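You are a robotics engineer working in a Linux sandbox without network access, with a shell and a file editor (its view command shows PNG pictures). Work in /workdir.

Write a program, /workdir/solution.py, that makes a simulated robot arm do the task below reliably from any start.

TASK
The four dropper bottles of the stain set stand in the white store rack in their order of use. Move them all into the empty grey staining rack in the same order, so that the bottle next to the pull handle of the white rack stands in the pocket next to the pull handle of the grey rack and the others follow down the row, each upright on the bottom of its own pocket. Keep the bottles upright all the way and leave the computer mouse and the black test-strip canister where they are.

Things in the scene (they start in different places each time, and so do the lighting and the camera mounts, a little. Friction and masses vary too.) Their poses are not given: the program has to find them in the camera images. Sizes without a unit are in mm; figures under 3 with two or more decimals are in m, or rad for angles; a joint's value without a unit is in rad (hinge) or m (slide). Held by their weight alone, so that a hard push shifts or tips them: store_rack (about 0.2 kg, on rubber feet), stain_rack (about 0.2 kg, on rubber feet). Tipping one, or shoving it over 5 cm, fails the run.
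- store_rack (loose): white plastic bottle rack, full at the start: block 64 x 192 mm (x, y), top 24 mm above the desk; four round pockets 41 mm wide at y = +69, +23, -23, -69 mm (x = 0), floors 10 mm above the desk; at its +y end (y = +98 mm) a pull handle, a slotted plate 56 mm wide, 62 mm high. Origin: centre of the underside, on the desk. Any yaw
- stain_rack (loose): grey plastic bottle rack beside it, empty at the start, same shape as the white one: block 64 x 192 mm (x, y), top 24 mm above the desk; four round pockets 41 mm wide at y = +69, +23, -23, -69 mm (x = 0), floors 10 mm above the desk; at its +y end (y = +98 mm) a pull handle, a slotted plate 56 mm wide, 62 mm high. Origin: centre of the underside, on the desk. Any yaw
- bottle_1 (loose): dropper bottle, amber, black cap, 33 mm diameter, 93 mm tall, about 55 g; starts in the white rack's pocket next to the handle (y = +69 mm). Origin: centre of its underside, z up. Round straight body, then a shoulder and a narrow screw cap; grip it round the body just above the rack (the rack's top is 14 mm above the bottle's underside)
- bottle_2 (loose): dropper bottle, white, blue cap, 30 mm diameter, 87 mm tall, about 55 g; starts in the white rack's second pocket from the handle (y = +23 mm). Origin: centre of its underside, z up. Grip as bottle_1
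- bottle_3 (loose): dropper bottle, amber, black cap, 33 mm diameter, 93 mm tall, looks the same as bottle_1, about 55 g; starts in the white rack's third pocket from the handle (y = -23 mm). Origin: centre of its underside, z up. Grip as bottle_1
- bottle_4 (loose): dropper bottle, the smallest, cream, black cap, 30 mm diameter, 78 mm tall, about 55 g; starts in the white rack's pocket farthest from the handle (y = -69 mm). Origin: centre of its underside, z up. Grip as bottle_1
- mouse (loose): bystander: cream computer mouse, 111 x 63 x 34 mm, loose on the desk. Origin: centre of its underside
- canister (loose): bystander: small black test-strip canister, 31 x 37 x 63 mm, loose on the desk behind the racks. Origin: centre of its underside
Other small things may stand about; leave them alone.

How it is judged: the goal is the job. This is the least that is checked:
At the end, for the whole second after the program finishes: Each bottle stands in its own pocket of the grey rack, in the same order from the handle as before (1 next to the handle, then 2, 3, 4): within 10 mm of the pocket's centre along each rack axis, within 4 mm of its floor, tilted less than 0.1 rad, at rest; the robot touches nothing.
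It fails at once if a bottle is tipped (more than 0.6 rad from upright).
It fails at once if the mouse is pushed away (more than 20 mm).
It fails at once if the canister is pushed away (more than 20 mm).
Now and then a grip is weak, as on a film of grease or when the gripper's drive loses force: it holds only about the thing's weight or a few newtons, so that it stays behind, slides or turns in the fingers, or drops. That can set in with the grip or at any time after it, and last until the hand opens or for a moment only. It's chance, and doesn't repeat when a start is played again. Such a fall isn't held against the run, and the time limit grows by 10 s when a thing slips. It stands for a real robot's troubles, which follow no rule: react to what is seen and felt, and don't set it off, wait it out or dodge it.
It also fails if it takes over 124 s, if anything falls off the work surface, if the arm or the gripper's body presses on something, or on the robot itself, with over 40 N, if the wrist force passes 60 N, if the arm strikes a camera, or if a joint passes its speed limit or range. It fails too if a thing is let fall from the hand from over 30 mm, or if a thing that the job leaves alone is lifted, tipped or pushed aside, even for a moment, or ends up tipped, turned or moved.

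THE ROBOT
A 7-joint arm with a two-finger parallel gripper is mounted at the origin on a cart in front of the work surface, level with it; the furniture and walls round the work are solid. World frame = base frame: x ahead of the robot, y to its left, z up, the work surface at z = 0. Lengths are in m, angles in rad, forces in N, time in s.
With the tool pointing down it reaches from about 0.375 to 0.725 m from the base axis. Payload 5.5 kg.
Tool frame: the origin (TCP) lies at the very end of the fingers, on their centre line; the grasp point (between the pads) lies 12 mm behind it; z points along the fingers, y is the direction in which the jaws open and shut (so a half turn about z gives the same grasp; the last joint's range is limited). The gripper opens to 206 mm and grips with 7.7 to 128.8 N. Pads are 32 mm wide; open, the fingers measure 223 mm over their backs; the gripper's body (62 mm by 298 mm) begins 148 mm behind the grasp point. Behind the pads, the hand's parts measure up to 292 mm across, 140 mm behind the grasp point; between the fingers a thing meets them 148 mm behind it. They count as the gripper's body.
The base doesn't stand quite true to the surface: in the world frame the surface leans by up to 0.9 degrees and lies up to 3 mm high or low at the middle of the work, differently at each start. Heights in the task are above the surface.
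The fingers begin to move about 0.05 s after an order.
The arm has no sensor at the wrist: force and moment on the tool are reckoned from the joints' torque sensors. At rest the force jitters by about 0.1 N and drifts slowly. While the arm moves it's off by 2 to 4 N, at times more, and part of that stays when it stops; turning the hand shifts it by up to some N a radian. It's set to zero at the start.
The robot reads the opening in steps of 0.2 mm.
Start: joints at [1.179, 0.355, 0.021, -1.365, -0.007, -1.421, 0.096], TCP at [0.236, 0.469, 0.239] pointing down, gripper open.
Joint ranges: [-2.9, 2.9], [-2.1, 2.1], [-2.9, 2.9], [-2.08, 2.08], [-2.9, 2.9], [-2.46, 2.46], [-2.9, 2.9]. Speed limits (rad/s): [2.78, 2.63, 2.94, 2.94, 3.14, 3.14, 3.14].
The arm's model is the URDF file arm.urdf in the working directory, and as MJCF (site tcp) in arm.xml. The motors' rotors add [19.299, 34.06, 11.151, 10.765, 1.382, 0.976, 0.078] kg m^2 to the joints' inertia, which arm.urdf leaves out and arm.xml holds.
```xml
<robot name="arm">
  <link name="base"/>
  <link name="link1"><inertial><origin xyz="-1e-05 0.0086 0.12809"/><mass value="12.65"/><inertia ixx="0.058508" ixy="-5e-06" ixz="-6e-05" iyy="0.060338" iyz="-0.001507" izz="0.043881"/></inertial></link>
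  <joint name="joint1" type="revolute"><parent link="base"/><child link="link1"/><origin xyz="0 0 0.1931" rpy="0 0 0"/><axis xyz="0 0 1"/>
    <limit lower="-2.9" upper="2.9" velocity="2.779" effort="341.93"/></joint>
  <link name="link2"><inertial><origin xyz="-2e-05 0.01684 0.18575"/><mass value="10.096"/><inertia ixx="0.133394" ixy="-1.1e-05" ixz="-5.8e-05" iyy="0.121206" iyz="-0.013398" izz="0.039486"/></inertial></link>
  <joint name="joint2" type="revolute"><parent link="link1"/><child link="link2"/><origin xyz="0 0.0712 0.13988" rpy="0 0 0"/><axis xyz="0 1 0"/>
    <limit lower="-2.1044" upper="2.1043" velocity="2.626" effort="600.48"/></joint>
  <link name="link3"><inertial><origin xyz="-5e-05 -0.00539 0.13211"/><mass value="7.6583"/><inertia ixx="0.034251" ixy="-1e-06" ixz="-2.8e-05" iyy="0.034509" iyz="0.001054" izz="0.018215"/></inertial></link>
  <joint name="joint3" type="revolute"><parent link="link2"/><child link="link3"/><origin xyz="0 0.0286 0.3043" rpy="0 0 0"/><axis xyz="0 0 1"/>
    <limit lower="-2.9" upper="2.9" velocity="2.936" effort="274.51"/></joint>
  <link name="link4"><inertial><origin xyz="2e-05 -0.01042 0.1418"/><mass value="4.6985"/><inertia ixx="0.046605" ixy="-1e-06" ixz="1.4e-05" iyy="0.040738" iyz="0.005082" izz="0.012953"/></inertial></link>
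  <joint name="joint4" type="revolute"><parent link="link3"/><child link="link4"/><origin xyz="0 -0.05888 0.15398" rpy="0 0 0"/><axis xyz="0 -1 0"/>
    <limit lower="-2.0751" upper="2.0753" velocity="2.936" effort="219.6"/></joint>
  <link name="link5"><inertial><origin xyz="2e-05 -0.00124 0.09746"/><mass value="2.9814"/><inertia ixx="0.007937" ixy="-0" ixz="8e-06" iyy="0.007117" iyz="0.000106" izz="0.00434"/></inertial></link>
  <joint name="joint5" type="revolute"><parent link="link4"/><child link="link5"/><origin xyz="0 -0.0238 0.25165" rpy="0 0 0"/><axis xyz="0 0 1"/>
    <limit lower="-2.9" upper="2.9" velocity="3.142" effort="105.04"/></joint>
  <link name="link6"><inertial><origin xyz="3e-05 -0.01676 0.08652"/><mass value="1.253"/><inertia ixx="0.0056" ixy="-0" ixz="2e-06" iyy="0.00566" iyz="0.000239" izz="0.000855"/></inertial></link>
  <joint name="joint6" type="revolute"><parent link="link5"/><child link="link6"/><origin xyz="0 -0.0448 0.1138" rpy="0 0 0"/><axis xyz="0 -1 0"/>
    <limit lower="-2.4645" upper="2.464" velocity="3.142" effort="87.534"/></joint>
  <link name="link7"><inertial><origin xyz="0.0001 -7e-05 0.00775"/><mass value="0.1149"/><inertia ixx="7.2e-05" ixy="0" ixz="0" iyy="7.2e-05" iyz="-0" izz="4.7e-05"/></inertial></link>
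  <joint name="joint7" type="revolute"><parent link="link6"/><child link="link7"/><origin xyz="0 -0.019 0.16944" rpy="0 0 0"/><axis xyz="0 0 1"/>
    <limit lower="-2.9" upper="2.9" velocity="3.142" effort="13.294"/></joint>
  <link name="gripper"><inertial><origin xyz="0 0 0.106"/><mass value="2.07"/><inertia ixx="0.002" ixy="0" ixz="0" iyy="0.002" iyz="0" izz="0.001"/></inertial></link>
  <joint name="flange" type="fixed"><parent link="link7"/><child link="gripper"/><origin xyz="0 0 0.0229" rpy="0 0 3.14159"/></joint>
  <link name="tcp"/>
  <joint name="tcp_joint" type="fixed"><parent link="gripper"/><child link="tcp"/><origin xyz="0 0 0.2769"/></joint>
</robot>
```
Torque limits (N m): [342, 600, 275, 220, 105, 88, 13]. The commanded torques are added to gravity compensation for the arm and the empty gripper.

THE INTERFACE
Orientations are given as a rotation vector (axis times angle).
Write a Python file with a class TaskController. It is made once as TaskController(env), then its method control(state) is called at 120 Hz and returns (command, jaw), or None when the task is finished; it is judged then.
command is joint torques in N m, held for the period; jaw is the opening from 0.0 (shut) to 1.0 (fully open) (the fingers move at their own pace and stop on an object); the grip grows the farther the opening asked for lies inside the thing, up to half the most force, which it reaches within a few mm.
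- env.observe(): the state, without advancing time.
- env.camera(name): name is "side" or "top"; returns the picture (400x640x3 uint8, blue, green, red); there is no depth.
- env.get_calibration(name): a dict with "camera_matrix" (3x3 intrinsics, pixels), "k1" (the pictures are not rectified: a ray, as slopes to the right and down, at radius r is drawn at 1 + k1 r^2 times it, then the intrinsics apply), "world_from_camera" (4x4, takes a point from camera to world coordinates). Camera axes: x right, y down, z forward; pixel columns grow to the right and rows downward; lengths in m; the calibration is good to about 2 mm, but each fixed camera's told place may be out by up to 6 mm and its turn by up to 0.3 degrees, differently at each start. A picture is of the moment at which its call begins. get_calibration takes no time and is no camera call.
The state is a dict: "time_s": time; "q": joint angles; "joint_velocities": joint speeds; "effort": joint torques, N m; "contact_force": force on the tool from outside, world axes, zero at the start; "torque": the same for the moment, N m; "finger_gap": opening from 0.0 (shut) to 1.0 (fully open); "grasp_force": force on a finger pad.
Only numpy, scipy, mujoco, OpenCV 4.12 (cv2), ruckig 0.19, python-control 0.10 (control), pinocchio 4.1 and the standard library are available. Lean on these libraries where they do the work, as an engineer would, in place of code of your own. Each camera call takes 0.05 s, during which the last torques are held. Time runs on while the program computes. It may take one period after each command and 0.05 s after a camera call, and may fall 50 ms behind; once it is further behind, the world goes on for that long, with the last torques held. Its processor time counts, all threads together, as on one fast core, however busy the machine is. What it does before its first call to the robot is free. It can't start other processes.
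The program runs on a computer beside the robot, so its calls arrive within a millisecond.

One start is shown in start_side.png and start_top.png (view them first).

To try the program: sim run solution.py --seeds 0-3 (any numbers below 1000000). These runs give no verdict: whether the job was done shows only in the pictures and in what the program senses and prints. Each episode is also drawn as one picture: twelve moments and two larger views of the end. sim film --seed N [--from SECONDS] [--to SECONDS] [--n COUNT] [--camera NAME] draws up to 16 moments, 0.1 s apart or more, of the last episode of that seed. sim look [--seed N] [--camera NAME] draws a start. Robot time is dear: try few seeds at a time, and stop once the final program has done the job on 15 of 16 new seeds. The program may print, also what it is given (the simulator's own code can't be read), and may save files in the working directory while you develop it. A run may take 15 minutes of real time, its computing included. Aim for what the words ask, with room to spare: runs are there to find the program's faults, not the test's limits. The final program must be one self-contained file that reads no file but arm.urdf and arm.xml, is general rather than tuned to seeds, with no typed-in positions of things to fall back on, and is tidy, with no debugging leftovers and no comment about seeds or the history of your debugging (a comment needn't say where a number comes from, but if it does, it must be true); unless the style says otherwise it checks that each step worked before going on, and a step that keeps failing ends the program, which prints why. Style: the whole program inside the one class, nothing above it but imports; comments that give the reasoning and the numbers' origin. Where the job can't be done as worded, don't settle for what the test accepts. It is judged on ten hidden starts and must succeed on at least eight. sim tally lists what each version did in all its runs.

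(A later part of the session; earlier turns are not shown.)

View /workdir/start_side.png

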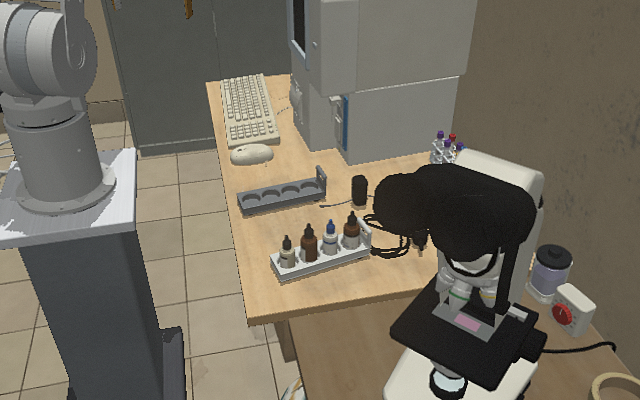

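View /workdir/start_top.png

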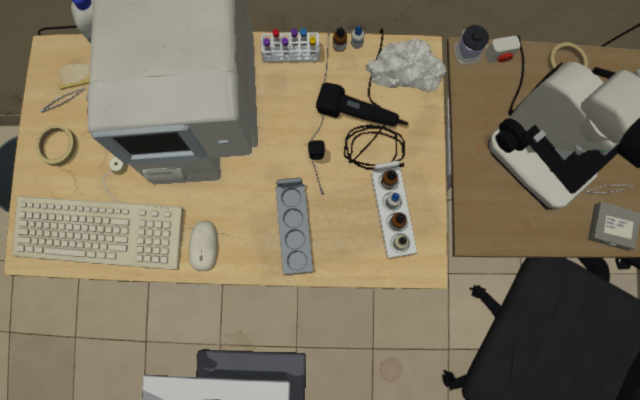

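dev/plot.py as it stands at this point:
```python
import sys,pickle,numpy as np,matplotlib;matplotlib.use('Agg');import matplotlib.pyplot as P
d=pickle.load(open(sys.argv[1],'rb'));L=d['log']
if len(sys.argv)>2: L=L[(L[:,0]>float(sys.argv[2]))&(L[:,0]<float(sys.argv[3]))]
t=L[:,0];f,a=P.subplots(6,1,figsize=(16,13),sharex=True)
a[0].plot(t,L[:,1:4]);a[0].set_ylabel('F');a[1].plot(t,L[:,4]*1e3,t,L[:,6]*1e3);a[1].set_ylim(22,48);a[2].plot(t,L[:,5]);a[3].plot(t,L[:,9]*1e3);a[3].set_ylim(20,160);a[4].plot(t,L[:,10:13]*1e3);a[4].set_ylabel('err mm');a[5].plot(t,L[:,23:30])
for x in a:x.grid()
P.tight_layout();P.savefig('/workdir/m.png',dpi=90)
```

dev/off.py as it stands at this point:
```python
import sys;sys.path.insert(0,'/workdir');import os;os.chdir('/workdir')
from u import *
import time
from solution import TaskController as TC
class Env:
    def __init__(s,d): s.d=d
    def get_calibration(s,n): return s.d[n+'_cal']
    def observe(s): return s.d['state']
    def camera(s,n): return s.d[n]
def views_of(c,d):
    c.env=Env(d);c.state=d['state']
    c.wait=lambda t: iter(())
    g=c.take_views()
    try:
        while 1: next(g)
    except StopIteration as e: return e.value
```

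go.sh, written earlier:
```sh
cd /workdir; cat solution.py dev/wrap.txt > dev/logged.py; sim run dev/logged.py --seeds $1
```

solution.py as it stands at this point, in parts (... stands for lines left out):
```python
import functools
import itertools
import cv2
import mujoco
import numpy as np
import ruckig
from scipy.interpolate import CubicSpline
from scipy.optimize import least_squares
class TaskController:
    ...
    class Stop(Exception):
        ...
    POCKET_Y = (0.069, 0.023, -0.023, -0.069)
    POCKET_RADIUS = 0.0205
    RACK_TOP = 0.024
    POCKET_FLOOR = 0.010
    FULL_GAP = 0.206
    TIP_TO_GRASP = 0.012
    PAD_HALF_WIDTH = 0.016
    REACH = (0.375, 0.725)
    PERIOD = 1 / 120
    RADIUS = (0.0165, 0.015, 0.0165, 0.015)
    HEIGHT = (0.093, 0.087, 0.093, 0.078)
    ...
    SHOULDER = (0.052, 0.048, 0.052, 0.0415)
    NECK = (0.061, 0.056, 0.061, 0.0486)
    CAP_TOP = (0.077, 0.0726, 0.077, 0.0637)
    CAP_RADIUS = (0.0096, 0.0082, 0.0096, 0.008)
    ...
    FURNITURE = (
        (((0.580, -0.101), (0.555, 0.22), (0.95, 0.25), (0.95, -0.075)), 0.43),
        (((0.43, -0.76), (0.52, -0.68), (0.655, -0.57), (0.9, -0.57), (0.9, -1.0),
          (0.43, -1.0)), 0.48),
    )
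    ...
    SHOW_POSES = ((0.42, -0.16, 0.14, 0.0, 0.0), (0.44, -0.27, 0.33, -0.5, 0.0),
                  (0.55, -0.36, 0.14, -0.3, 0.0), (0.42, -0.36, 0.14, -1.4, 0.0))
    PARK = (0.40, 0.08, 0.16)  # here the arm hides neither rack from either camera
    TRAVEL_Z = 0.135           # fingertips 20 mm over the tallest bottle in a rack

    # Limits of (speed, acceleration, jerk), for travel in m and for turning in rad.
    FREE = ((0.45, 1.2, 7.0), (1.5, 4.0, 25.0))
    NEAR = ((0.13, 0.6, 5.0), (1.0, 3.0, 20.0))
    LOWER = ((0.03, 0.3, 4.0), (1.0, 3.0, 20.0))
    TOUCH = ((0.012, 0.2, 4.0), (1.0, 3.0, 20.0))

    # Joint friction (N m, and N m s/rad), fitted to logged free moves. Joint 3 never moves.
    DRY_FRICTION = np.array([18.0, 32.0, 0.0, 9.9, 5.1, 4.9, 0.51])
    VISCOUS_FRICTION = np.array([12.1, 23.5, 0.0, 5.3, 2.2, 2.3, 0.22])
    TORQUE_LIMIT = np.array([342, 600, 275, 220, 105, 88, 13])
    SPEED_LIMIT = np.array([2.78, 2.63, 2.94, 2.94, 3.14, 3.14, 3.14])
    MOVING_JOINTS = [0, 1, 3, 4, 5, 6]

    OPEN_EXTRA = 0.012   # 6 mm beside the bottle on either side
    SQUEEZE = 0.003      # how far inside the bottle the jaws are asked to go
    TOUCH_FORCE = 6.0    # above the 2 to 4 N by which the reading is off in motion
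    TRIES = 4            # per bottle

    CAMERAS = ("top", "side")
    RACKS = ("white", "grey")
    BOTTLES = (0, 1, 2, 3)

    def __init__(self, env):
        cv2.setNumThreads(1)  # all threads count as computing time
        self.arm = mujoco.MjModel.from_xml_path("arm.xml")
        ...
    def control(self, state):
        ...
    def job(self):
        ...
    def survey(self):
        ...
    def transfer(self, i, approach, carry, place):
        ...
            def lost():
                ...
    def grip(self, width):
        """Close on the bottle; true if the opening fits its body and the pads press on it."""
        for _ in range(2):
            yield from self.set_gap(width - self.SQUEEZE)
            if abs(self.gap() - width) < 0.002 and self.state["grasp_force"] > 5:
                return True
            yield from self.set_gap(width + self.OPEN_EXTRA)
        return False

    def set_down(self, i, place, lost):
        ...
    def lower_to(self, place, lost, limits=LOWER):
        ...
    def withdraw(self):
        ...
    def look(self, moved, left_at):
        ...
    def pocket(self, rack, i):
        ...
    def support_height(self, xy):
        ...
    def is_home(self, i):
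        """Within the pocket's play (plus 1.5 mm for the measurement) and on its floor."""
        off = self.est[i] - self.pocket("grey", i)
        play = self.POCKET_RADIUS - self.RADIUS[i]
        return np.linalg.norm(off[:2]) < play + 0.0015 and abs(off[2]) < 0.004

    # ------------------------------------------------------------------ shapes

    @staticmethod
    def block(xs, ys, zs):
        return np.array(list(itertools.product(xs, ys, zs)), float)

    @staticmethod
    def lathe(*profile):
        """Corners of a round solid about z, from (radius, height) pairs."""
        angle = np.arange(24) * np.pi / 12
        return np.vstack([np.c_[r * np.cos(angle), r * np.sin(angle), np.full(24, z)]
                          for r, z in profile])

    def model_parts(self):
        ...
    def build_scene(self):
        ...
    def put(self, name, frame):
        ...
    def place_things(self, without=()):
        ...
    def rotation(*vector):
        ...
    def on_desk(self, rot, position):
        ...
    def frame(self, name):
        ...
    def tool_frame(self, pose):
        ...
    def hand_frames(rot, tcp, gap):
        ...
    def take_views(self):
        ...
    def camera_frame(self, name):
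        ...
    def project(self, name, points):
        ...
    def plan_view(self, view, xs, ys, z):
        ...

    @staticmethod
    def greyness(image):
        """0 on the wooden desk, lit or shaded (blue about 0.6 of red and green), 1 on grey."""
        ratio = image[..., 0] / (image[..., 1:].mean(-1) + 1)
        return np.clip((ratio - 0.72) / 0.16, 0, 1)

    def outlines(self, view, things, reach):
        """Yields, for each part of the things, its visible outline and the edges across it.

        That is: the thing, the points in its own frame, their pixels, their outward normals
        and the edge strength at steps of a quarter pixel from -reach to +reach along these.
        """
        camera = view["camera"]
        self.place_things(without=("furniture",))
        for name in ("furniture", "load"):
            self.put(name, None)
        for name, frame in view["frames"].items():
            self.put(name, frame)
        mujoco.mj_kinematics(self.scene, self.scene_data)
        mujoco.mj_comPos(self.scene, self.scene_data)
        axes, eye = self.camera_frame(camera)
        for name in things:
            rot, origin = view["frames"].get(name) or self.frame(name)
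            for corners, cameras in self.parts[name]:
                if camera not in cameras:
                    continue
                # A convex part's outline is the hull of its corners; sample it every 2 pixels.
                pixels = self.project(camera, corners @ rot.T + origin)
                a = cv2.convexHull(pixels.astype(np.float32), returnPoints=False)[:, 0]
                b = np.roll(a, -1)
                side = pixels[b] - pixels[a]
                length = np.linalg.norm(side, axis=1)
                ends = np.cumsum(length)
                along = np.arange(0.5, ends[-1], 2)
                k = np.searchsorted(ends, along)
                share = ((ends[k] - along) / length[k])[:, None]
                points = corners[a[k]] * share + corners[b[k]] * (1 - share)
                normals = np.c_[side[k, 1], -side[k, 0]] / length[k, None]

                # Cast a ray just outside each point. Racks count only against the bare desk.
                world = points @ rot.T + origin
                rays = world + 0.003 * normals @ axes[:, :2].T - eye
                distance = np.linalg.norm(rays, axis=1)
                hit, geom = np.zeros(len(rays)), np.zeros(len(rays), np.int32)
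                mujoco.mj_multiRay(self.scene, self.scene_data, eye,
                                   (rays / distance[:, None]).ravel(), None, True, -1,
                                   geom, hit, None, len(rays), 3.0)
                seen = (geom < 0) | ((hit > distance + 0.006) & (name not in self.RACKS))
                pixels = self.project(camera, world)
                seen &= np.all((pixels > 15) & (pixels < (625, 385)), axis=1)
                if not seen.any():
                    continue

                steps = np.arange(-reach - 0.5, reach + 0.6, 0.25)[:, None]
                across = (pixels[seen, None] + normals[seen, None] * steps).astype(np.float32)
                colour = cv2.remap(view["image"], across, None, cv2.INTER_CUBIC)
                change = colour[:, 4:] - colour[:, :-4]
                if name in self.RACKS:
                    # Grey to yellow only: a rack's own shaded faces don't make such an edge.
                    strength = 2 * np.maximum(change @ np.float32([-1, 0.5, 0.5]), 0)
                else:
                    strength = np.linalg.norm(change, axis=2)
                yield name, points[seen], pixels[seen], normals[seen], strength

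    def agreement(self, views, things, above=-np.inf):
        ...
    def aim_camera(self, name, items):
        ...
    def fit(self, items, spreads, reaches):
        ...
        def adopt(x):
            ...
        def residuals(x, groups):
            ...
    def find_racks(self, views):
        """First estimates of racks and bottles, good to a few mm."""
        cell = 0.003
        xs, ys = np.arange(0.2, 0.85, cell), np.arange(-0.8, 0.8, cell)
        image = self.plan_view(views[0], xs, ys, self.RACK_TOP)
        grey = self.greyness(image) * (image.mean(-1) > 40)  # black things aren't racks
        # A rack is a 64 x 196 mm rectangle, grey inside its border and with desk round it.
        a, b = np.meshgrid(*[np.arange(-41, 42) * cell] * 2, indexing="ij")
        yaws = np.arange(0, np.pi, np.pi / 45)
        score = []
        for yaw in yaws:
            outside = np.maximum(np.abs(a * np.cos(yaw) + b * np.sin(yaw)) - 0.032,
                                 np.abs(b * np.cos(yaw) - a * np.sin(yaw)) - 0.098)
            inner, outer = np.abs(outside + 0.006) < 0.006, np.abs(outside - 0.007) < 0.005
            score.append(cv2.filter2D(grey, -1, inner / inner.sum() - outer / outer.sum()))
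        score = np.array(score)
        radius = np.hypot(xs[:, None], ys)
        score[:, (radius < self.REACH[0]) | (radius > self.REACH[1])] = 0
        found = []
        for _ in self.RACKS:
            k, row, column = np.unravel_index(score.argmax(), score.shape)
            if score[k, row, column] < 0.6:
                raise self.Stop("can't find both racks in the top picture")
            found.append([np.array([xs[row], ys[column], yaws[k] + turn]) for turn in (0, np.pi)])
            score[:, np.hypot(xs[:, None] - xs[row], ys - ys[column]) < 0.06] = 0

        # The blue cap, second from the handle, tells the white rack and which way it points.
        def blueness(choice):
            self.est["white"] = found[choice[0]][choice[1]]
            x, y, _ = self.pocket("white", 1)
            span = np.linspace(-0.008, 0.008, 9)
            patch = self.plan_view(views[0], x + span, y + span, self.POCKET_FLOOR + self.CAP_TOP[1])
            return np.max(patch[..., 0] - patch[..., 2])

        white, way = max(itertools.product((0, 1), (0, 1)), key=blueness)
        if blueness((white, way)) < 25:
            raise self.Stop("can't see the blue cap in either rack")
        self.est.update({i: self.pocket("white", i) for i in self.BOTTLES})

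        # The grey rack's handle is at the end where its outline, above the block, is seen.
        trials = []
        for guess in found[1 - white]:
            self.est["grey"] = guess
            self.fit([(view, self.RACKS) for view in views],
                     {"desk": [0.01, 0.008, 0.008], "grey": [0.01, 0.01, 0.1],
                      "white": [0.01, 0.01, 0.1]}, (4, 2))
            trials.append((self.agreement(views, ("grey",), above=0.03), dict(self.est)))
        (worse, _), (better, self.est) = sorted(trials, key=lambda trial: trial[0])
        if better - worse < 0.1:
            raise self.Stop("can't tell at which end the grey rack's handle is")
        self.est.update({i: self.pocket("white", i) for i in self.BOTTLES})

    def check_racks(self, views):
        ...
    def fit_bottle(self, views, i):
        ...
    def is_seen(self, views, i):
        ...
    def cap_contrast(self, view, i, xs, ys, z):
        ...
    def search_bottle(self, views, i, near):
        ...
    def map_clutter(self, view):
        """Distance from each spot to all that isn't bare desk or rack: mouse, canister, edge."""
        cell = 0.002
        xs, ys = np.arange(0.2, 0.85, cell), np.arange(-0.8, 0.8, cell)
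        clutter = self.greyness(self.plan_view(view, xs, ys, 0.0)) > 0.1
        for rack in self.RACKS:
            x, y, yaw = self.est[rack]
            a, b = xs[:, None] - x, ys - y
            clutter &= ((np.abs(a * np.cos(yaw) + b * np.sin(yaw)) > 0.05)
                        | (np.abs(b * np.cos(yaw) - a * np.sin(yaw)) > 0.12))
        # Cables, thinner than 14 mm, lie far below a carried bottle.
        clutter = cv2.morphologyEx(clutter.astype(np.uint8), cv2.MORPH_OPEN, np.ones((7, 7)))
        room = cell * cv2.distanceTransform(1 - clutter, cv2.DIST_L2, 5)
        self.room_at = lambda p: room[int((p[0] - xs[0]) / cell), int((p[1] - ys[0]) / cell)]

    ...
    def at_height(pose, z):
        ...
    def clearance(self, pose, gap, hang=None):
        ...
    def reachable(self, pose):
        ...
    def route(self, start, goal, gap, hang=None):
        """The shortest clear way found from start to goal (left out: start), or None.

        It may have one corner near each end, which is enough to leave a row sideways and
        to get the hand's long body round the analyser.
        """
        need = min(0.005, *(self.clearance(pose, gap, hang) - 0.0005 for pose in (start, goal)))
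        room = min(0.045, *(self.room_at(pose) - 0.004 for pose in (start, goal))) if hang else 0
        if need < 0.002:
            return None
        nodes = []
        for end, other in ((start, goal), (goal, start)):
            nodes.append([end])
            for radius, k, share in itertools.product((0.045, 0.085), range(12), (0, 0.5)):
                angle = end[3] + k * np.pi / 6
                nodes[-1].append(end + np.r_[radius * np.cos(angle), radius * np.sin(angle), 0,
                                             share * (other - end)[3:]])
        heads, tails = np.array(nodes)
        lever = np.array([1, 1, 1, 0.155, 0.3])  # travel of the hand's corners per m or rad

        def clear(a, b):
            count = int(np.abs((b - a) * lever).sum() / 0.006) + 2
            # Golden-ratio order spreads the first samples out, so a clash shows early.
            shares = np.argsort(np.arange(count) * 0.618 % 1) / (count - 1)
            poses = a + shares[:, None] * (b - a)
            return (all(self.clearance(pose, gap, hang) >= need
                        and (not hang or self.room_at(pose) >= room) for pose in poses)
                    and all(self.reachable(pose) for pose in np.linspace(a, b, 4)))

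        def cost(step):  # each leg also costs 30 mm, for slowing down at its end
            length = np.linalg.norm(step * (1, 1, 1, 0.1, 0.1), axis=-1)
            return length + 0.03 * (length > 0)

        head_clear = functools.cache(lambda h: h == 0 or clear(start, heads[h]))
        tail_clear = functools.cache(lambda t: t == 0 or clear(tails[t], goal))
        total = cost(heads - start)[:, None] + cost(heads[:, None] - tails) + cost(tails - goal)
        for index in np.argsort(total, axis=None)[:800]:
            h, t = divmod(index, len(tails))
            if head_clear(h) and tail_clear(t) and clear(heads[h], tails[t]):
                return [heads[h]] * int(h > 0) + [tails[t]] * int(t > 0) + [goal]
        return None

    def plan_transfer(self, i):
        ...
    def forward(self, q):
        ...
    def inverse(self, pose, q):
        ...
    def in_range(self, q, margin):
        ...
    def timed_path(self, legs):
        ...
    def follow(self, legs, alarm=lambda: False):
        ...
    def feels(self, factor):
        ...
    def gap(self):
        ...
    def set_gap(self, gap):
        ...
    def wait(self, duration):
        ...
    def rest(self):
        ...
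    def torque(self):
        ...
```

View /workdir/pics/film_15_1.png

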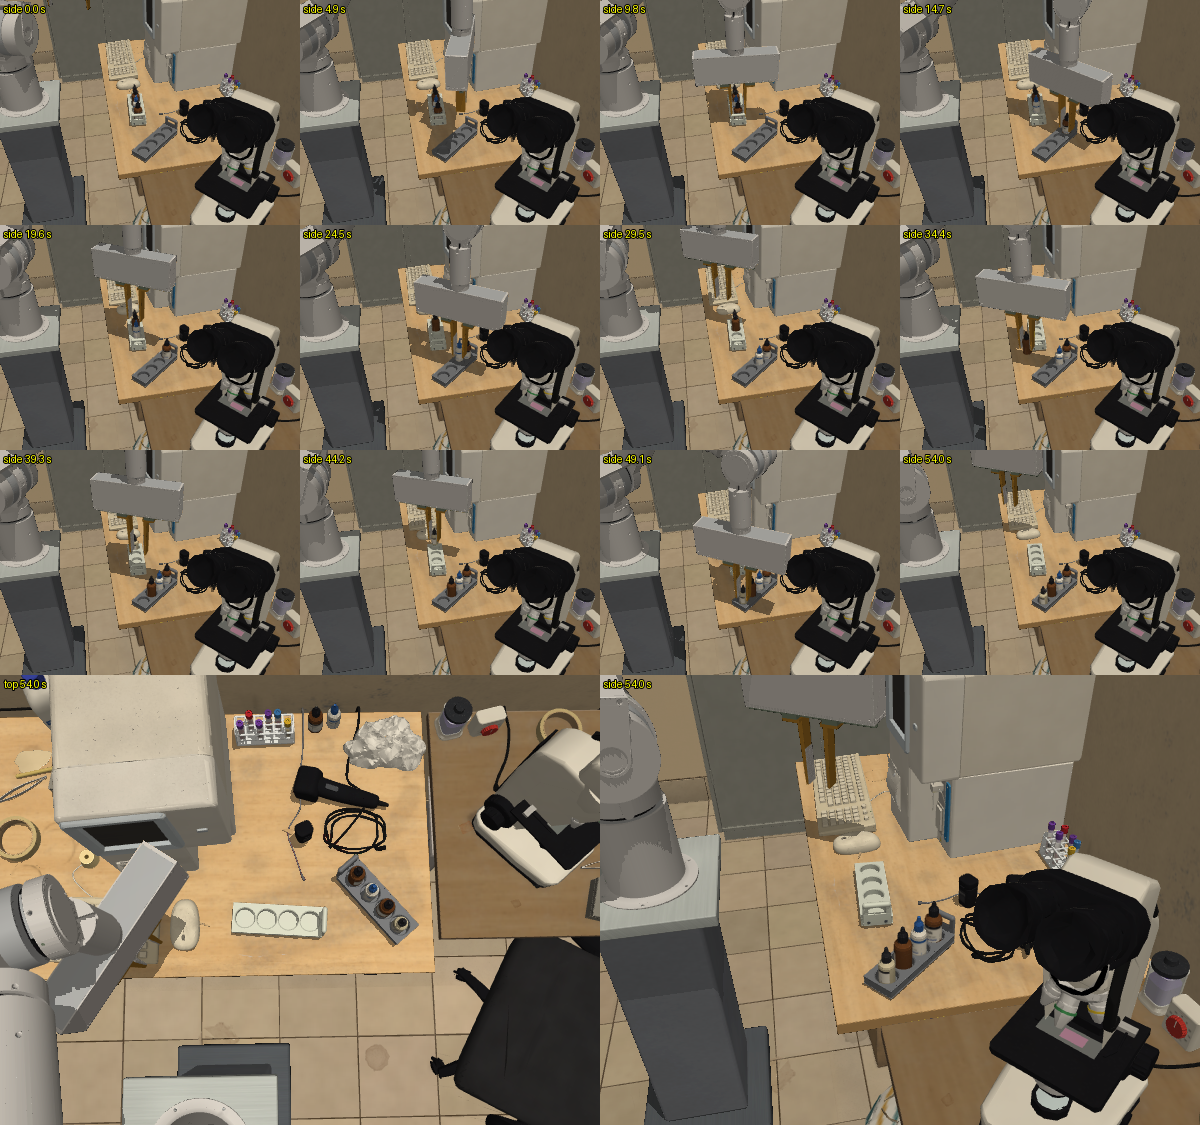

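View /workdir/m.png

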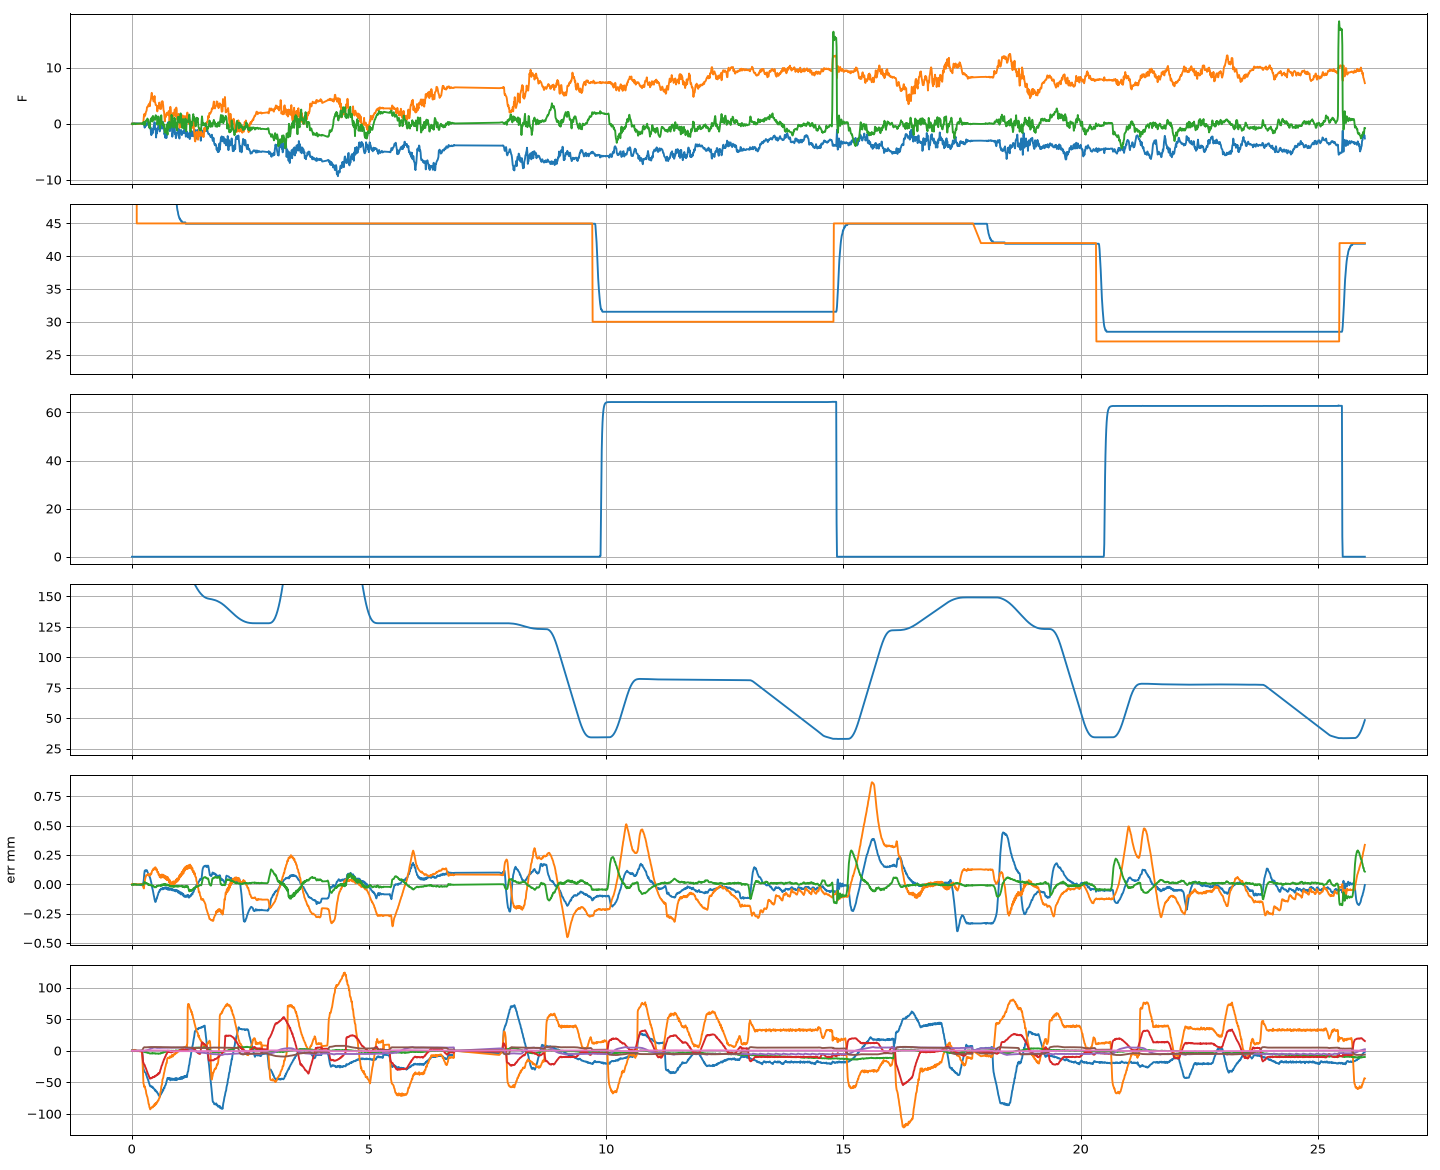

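```bash
cd /workdir; sed -i 's/SQUEEZE = 0.003 /SQUEEZE = 0.006 /; s/abs(self.gap() - width) < 0.002 and/abs(self.gap() - width) < 0.003 and/; s/LOWER = ((0.03,/LOWER = ((0.025,/' solution.py; bash dev/go.sh 2,6,9,11
```

```text
seed 2: ran (57.07 s, 1.41 s of it while the program computed)
  peaks (forces smoothed over 0.04 s; joint_speed as a share of its limit): {'wrist_N': 19.14, 'joint_speed': 0.66}
  printed:
    data/run_2778399586.pkl
    t=6.8 W [ 0.502 -0.386  3.968] G [ 0.475 -0.161  3.186] desk [1.5 7.4 0.3]
    t=7.8 b1 tilt 0.00 dyaw -0.78 z 0.094 gap 31.3 F 64.4 | early 0.1 Fz 18.3 | in grey [ 0.4  0.  -0.4] racks moved [0.1, 0.4]
    t=18.9 b2 tilt 0.00 dyaw -0.01 z 0.090 gap 28.7 F 64.4 | early 0.3 Fz 18.5 | in grey [-0.2 -0.1  0.3] racks moved [0.1, 0.2]
    t=31.1 b3 tilt 0.00 dyaw -0.53 z 0.094 gap 31.3 F 64.4 | early 0.3 Fz 24.1 | in grey [ 0.4 -0.1  0.2] racks moved [0.1, 0.3]
    t=43.5 b4 tilt 0.00 dyaw 0.05 z 0.084 gap 28.3 F 64.4 | early 0.5 Fz 20.9 | in grey [0.7 0.6 0.1] racks moved [0.1, 0.1]
    Seen: all four bottles stand in their pockets of the grey rack.
seed 6: ran (51.22 s, 1.13 s of it while the program computed)
  peaks (forces smoothed over 0.04 s; joint_speed as a share of its limit): {'wrist_N': 19.2, 'joint_speed': 0.45}
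  printed:
    data/run_2778399308.pkl
    t=6.8 W [ 0.509 -0.386  5.746] G [ 0.481 -0.162  4.916] desk [ 6.6 -1.8  9.5]
    t=7.7 b1 tilt 0.00 dyaw -0.72 z 0.094 gap 31.7 F 64.4 | early 0.5 Fz 15.9 | in grey [-0.9 -0.4 -0.1] racks moved [0.1, 0.1]
    t=18.8 b2 tilt 0.00 dyaw 0.01 z 0.090 gap 28.5 F 64.4 | early 0.7 Fz 19.6 | in grey [-0.1 -0.7  0.3] racks moved [0.1, 0.0]
    t=29.2 b3 tilt 0.00 dyaw 0.03 z 0.094 gap 31.5 F 64.4 | early 5.2 Fz 24.4 | in grey [0.2 0.5 0.7] racks moved [0.0, 0.0]
    t=39.6 b4 tilt 0.00 dyaw -0.05 z 0.084 gap 28.5 F 64.4 | early 7.1 Fz 18.8 | in grey [ 0.7 -2.5 -0.3] racks moved [0.0, 0.0]
    Seen: all four bottles stand in their pockets of the grey rack.
seed 9: ran (51.83 s, 1.13 s of it while the program computed)
  peaks (forces smoothed over 0.04 s; joint_speed as a share of its limit): {'wrist_N': 15.63, 'joint_speed': 0.59}
  printed:
    data/run_2778399177.pkl
    t=6.8 W [ 0.477 -0.158  1.993] G [ 0.517 -0.387  2.329] desk [ 3.3 -3.   7.8]
    t=7.7 b1 tilt 0.00 dyaw 0.28 z 0.094 gap 31.7 F 64.4 | early 0.2 Fz 18.6 | in grey [ 0.2 -0.6 -0. ] racks moved [0.1, 0.0]
    t=19.0 b2 tilt 0.00 dyaw -0.02 z 0.090 gap 28.7 F 64.4 | early 0.2 Fz 19.6 | in grey [ 1.  -1.  -0.7] racks moved [0.1, 0.0]
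    t=29.6 b3 tilt 0.00 dyaw -0.02 z 0.094 gap 31.5 F 64.4 | early 0.2 Fz 17.0 | in grey [ 0.2 -0.8  0.2] racks moved [0.0, 0.1]
    t=40.1 b4 tilt 0.00 dyaw -0.00 z 0.084 gap 28.5 F 64.4 | early 0.2 Fz 16.1 | in grey [ 0.4 -0.6 -1.1] racks moved [0.0, 0.1]
    Seen: all four bottles stand in their pockets of the grey rack.
seed 11: ran (61.3 s, 1.82 s of it while the program computed)
  peaks (forces smoothed over 0.04 s; joint_speed as a share of its limit): {'wrist_N': 15.84, 'joint_speed': 0.61}
  printed:
    data/run_2778389309.pkl
    t=6.8 W [ 0.499 -0.384  3.57 ] G [ 0.47  -0.159  3.656] desk [-4.1 -7.1  1.5]
    t=7.7 b1 tilt 0.00 dyaw -0.01 z 0.173 gap 31.7 F 64.4 | early -0.0 Fz 19.5 | in grey [ 0.1 -0.   0.5] racks moved [0.1, 0.0]
    t=22.1 b2 tilt 0.00 dyaw 0.02 z 0.169 gap 28.5 F 64.4 | early 0.1 Fz 19.5 | in grey [ 0.4  0.3 -0.5] racks moved [0.1, 0.0]
    t=37.9 b3 tilt 0.00 dyaw 0.15 z 0.094 gap 31.5 F 64.4 | early 0.0 Fz 18.4 | in grey [-0.4  0.3 -0. ] racks moved [0.1, 0.1]
    t=49.9 b4 tilt 0.00 dyaw -0.02 z 0.084 gap 28.1 F 64.4 | early 0.0 Fz 17.5 | in grey [ 0.2 -0.1  0. ] racks moved [0.1, 0.0]
    Seen: all four bottles stand in their pockets of the grey rack.
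seed 2 drawn, picture: /workdir/pics/film_19_2.png
seed 6 drawn, picture: /workdir/pics/film_19_6.png
seed 9 drawn, picture: /workdir/pics/film_19_9.png
seed 11 drawn, picture: /workdir/pics/film_19_11.png
4 run
```

```bash
cd /workdir/dev; export OPENBLAS_NUM_THREADS=1; python3 plot.py ../data/run_2778399308.pkl 29 50; cat >> off.py <<'E'
def replay(name):
    d=pickle.load(open(name,'rb'));raw=d['raw']
    D=[{'top':raw[k][1],'side':raw[k+1][1],'state':raw[k][2],'top_cal':d['told']['top'],'side_cal':d['told']['side']} for k in range(0,len(raw)-1,2)]
    c=TC(Env(D[0]));V=[views_of(c,x) for x in D];return c,V,d
E
cat > t2.py <<'E'
from off import *
import glob
out=[]
for n in sorted(glob.glob('data/run_*')):
    c,V,d=replay(n);c.est=dict(d['ests'][0]);c.map_clutter(V[0][0])
    xs,ys=np.arange(.3,.75,.002),np.arange(-.6,.1,.002)
    im=c.plan_view(V[0][0],xs,ys,0.);r=np.array([[c.room_at((x,y)) for y in ys] for x in xs])
    ratio=im[...,0]/(im[...,1:].mean(-1)+1)
    im=im.astype(np.uint8);im[r==0,2]=255;im[(r>0)&(r<.045),1]//=2
    out.append(np.hstack([im[::-1,::-1],cv2.applyColorMap(np.uint8(np.clip((ratio-.5)*500,0,255)),cv2.COLORMAP_JET)[::-1,::-1]]))
cv2.imwrite('m2.png',np.vstack(out))
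E
python3 t2.py
```

View /workdir/m.png

View /workdir/m2.png

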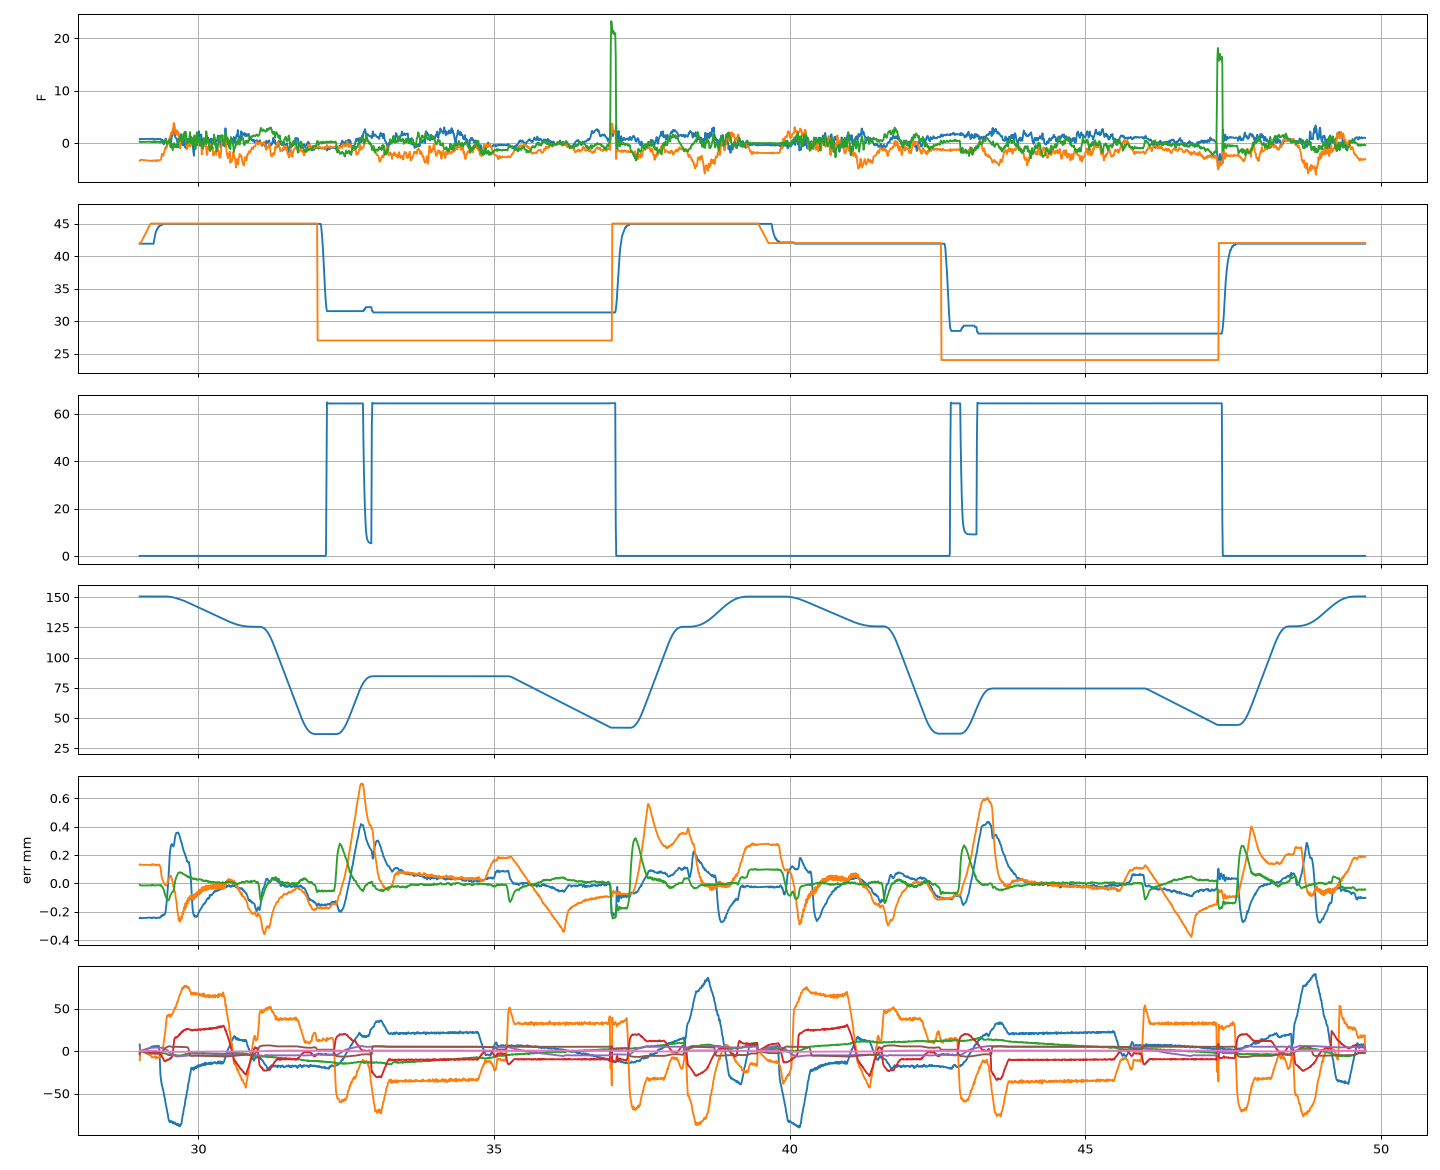

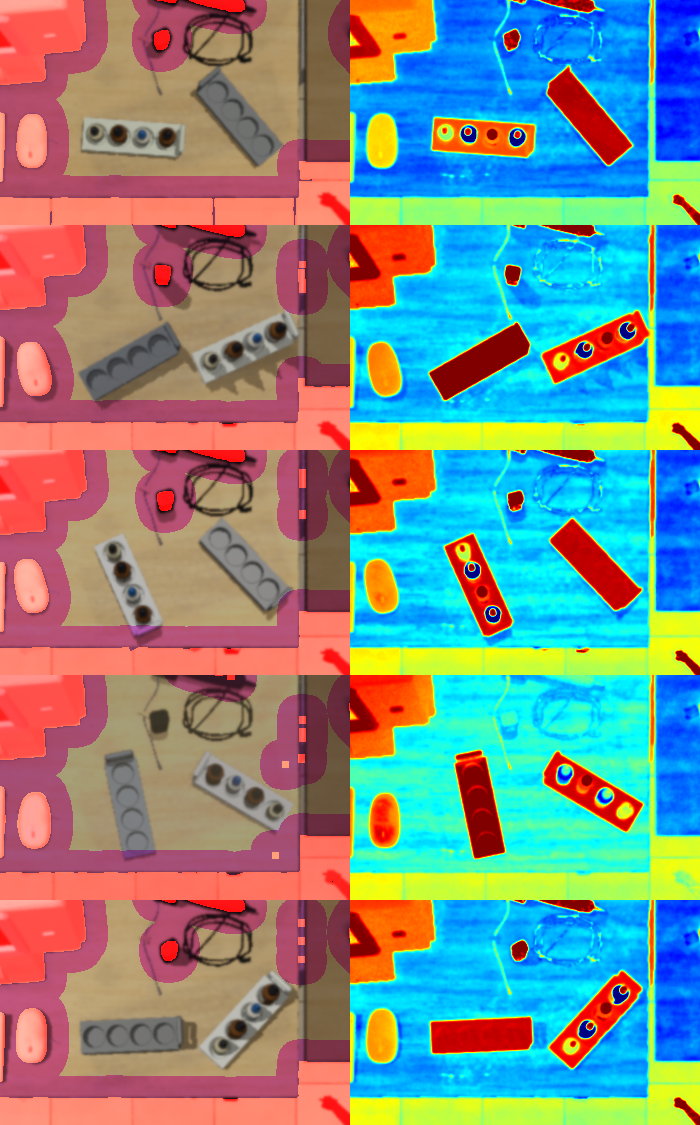

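```bash
cd /workdir/dev; export OPENBLAS_NUM_THREADS=1; cat > t3.py <<'E'
from off import *
for s in range(12):
    d=load(s);c=TC(Env(d));V=views_of(c,d)
    f=lambda im:im[...,0]/(im[...,1:].mean(-1)+1)
    xs,ys=np.arange(.2,.85,.003),np.arange(-.8,.8,.003);im=c.plan_view(V[0],xs,ys,0.);r=np.hypot(xs[:,None],ys);k=(r>.375)&(r<.725)
    A=im[k];R=f(A);w=(R<np.median(R))&(A.mean(1)>0)
    p=lambda x0,x1,y0,y1:c.plan_view(V[0],np.arange(x0,x1,.002),np.arange(y0,y1,.002),0.)
    desk=p(.38,.57,-.03,-.005);can=p(.63,.69,-.25,-.19);shade=p(.38,.62,-.49,0)
    y=(A[:,1:].mean(1)-A[:,0]);wood=np.median(A[y>np.quantile(y,.75)],0);q=f(wood);b=wood.mean()
    sh=shade[(f(shade)/q<1.1)&(f(shade)/q>.85)].mean(-1)
    print(s,'est %.3f desk %.3f'%(q,np.median(f(desk))),'deskmax %.2f floor %.2f mouse %.2f'%(np.quantile(f(desk),.99)/q,np.median(f(p(.25,.33,-.4,0)))/q,np.median(f(p(.45,.47,.03,.05)))/q),'can %.2f shade %.2f table %.2f'%(np.quantile(can.mean(-1),.15)/b,np.quantile(sh,.01)/b,np.median(p(.46,.56,-.6,-.54).mean(-1))/b), 'rack %.2f'%(np.quantile(f(shade),.9)/q))
E
python3 t3.py
```

```text
0 est 0.662 desk 0.661 deskmax 1.03 floor 1.21 mouse 1.32 can 0.16 shade 0.72 table 0.65 rack 1.51
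1 est 0.627 desk 0.625 deskmax 1.03 floor 1.21 mouse 1.33 can 0.15 shade 0.54 table 0.68 rack 1.55
2 est 0.653 desk 0.656 deskmax 1.04 floor 1.20 mouse 1.33 can 0.14 shade 0.53 table 0.62 rack 1.48
3 est 0.672 desk 0.670 deskmax 1.03 floor 1.21 mouse 1.32 can 0.15 shade 0.87 table 0.67 rack 1.52
4 est 0.695 desk 0.703 deskmax 1.05 floor 1.16 mouse 1.35 can 0.15 shade 0.64 table 0.58 rack 1.47
5 est 0.681 desk 0.687 deskmax 1.05 floor 1.21 mouse 1.38 can 0.15 shade 0.74 table 0.58 rack 1.42
6 est 0.700 desk 0.707 deskmax 1.04 floor 1.13 mouse 1.32 can 0.34 shade 0.41 table 0.58 rack 1.39
7 est 0.658 desk 0.660 deskmax 1.04 floor 1.20 mouse 1.33 can 0.13 shade 0.75 table 0.60 rack 1.51
8 est 0.661 desk 0.670 deskmax 1.05 floor 1.27 mouse 1.33 can 0.15 shade 0.84 table 0.60 rack 1.46
9 est 0.664 desk 0.668 deskmax 1.05 floor 1.19 mouse 1.33 can 0.15 shade 0.59 table 0.60 rack 1.47
10 est 0.666 desk 0.663 deskmax 1.02 floor 1.20 mouse 1.30 can 0.28 shade 0.73 table 0.70 rack 1.43
11 est 0.660 desk 0.657 deskmax 1.10 floor 1.21 mouse 1.34 can 0.15 shade 0.56 table 0.67 rack 1.56
```

```bash
cd /workdir; python3 - <<'E'
s=open('solution.py').read()
a=s.index("    @staticmethod\n    def greyness"); b=s.index("    def outlines")
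s=s[:a]+'''    def desk_map(self, view, z):
        """Grid (xs, ys) over the arm's reach, where it is in reach, and its colour against
        the desk's: greyness and brightness, both 1 on the bare desk.

        Greyness, the share of blue, is the same in light and shade: under 1.1 on the desk,
        about 1.2 on the floor, 1.3 on the mouse and 1.4 or more on the racks.
        """
        xs, ys = np.arange(0.2, 0.85, self.CELL), np.arange(-0.8, 0.8, self.CELL)
        radius = np.hypot(xs[:, None], ys)
        in_reach = (radius > self.REACH[0]) & (radius < self.REACH[1])
        image = self.plan_view(view, xs, ys, z)
        colours = image[in_reach]
        yellow = colours @ (-1, 0.5, 0.5)
        image /= np.median(colours[yellow > np.quantile(yellow, 0.75)], 0)  # that is the wood
        return xs, ys, in_reach, image[..., 0] / (image[..., 1:].mean(-1) + 0.01), image.mean(-1)

'''+s[b:]
s=s.replace('''        cell = 0.003
        xs, ys = np.arange(0.2, 0.85, cell), np.arange(-0.8, 0.8, cell)
        image = self.plan_view(views[0], xs, ys, self.RACK_TOP)
        grey = self.greyness(image) * (image.mean(-1) > 40)  # black things aren't racks
''','''        xs, ys, in_reach, greyness, brightness = self.desk_map(views[0], self.RACK_TOP)
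        grey = np.clip((greyness - 1.1) / 0.22, 0, 1) * (brightness > 0.27)  # black is no rack
''')
s=s.replace("np.arange(-41, 42) * cell]","np.arange(-41, 42) * self.CELL]")
s=s.replace('''        score = np.array(score)
        radius = np.hypot(xs[:, None], ys)
        score[:, (radius < self.REACH[0]) | (radius > self.REACH[1])] = 0
''','''        score = np.array(score) * in_reach
''')
s=s.replace('''        cell = 0.002
        xs, ys = np.arange(0.2, 0.85, cell), np.arange(-0.8, 0.8, cell)
        clutter = self.greyness(self.plan_view(view, xs, ys, 0.0)) > 0.1
''','''        xs, ys, _, greyness, brightness = self.desk_map(view, 0.0)
        clutter = (greyness > 1.1) | (brightness < 0.45)  # shadows are brighter than that
''')
s=s.replace('''        # Cables, thinner than 14 mm, lie far below a carried bottle.
        clutter = cv2.morphologyEx(clutter.astype(np.uint8), cv2.MORPH_OPEN, np.ones((7, 7)))
        room = cell * cv2.distanceTransform(1 - clutter, cv2.DIST_L2, 5)
        self.room_at = lambda p: room[int((p[0] - xs[0]) / cell), int((p[1] - ys[0]) / cell)]
''','''        # Cables, thinner than 21 mm even in a bunch, lie far below a carried bottle.
        clutter = cv2.morphologyEx(clutter.astype(np.uint8), cv2.MORPH_OPEN, np.ones((7, 7)))
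        room = self.CELL * cv2.distanceTransform(1 - clutter, cv2.DIST_L2, 5)
        self.room_at = lambda pose: room[xs.searchsorted(pose[0]), ys.searchsorted(pose[1])]
''')
s=s.replace('''    TRIES = 4            # per bottle
''','''    TRIES = 4            # per bottle
    CELL = 0.003         # of the maps of the desk; a pixel of the top picture is 2.1 mm
''')
s=s.replace('''np.argsort(total, axis=None)[:800]:
            h, t = divmod(index, len(tails))
''','''np.argsort(total, axis=None):
            h, t = divmod(index, len(tails))
            if total[h, t] > total[0, 0] + 0.25:
                break
''')
open('solution.py','w').write(s)
w=open('dev/wrap.txt').read()
w=w.replace('''        return (yield from super().transfer(i,approach,carry,place))''','''        r=yield from super().transfer(i,approach,carry,place)
        L=np.array([l[:10] for l in s.log[-2400:]]); L=L[L[:,0]>[e[0] for e in s.ev if e[1]=='transfer'][-1]]; k=np.flatnonzero(L[:,6]<.03)
        if len(k)>50:
            L=L[k[0]+40:k[-1]]; w=L[:,5]<55
            if w.any(): s.info+=' WEAK %.2f-%.2f of %.2f-%.2f minF %.1f'%(L[w,0][0],L[w,0][-1],L[0,0],L[-1,0],L[:,5].min())
        return r''')
open('dev/wrap.txt','w').write(w)
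E
cd dev; export OPENBLAS_NUM_THREADS=1; python3 t2.py; cat > t4.py <<'E'
from off import *
import glob
from multiprocessing import Pool
def job(seed):
    rng=np.random.default_rng(seed)
    d=load(0);c=TC(Env(d));c.room_at=lambda p:min(p[0]-.355,p[1]+.5,0.0-p[1],np.hypot(p[0]-.655,p[1]+.22)-.025)
    while 1:
        A=np.r_[.475+rng.uniform(-.015,.015),-.162+rng.uniform(-.01,.01),rng.uniform(0,6.283)];B=np.r_[.51+rng.uniform(-.015,.015),-.384+rng.uniform(-.01,.01),rng.uniform(0,6.283)]
        rect=lambda e:((e[0]*1e3,e[1]*1e3),(70,210),np.degrees(e[2]))
        if cv2.rotatedRectangleIntersection(rect(A),rect(B))[0]==0: break
    c.est['white'],c.est['grey']=(A,B) if seed%2 else (B,A)
    for i in range(4): c.est[i]=c.pocket('white',i)+np.r_[rng.uniform(-.002,.002,2),0]
    c.pose=np.r_[c.SHOW_POSES[-1]];out=[]
    c.q_ref=c.inverse(c.pose,np.array([-.7,.4,.02,-1.7,0,-1,.7]));c.wait=lambda t:iter(())
    def run(g):
        n=0
        for _ in g: c.state=dict(c.state,time_s=c.state['time_s']+1/120)
    todo=[0,1,2,3]
    while todo:
        t=time.process_time();p=next(filter(None,map(c.plan_transfer,todo)),None);t=time.process_time()-t
        if p is None: print(seed,'FAIL',todo,A,B);return out
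        i,ap,ca,pl=p;todo.remove(i)
        try:
            run(c.follow([(x,c.FREE) for x in ap]))
            c.place_things(without=(i,));T,P=c.timed_path([(x,c.NEAR) for x in ca])
            cl=min(c.clearance(x,2*c.RADIUS[i],c.SHOULDER[i]+.012) for x in P if x[2]>ca[0][2]-.0005)
            run(c.follow([(x,c.NEAR) for x in ca]));run(c.follow([(pl,c.NEAR)]));c.gap_ref=.045
            c.est[i]=c.pocket('grey',i);run(c.withdraw())
        except c.Stop as e: print(seed,'STOP',e);return out
        out.append((seed,i,t,ca[0][2]>.12,abs(pl[4]),cl,T[-1],min(c.clearance(pl,.045),1)))
    return out
if __name__=='__main__':
    R=np.array(sum(Pool(4).map(job,range(200)),[]))
    print(len(R),'time',R[:,2].mean(),R[:,2].max(),'high',R[:,3].mean(),'tilts',np.unique(R[:,4],return_counts=True),'clear',np.sort(R[:,5])[:10],'T',R[:,6].mean(),R[:,6].max())
    print(R[R[:,3]>0][:20])
E
time python3 t4.py
```

View /workdir/m2.png

```text
66 FAIL [0] [ 0.4877 -0.1581  0.4582] [ 0.5137 -0.3845  5.3344]
68 FAIL [0] [ 0.4745 -0.155   4.2317] [ 0.5138 -0.3745  4.3528]
73 FAIL [3] [ 0.4748 -0.1659  1.6874] [ 0.5246 -0.3896  0.2011]
74 FAIL [0] [ 0.4868 -0.1616  4.2498] [ 0.5151 -0.3827  3.2957]
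75 FAIL [0] [ 0.4664 -0.1689  4.1735] [ 0.5155 -0.3753  4.7216]
76 FAIL [0] [ 0.4842 -0.1523  4.2875] [ 0.5166 -0.3924  1.9408]
198 FAIL [0] [ 0.484  -0.1556  0.5488] [ 0.5121 -0.3783  5.6596]
199 FAIL [0] [ 0.4802 -0.1599  0.4749] [ 0.499  -0.383   6.2699]
60 FAIL [0] [ 0.4697 -0.1715  0.3438] [ 0.5247 -0.3767  3.459 ]
61 FAIL [0] [ 0.4712 -0.1566  4.2168] [ 0.5163 -0.3853  6.2658]
64 FAIL [0] [ 0.4883 -0.1615  0.4129] [ 0.5046 -0.3768  0.5313]
162 FAIL [0] [ 0.4622 -0.1673  4.0515] [ 0.5194 -0.3939  3.7368]
183 FAIL [0] [ 0.4885 -0.1539  4.3271] [ 0.4974 -0.3786  4.6869]
191 FAIL [0] [ 0.4892 -0.1561  0.6345] [ 0.507  -0.3822  4.3187]
31 FAIL [0] [ 0.4871 -0.1706  4.2268] [ 0.5092 -0.3805  0.2492]
37 FAIL [0] [ 0.4811 -0.1588  0.4335] [ 0.5161 -0.3876  2.828 ]
98 FAIL [0] [ 0.4883 -0.155   0.4536] [ 0.5037 -0.3923  2.1985]
152 FAIL [0] [ 0.4666 -0.1668  0.3107] [ 0.5112 -0.3832  4.9576]
175 FAIL [0] [ 0.4769 -0.1615  0.4674] [ 0.4963 -0.3918  1.9787]
781 time 0.08162276412804098 0.5834635709999993 high 0.005121638924455826 tilts (array([0.  , 0.12, 0.24, 0.36]), array([731,  30,  13,   7])) clear [0.0034 0.0034 0.0035 0.0037 0.0042 0.0044 0.0049 0.0049 0.0049 0.005 ] T 3.0610032779782146 5.207753081229653
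[[115.       3.       0.4113   1.       0.       0.0053   4.4645   0.01  ]
 [142.       3.       0.4265   1.       0.       0.01     3.8605   0.01  ]
 [177.       3.       0.5835   1.       0.       0.0083   4.2488   0.01  ]
 [194.       3.       0.4362   1.       0.       0.01     3.7893   0.01  ]]

real	0m32.114s
user	1m57.773s
sys	0m0.381s
```

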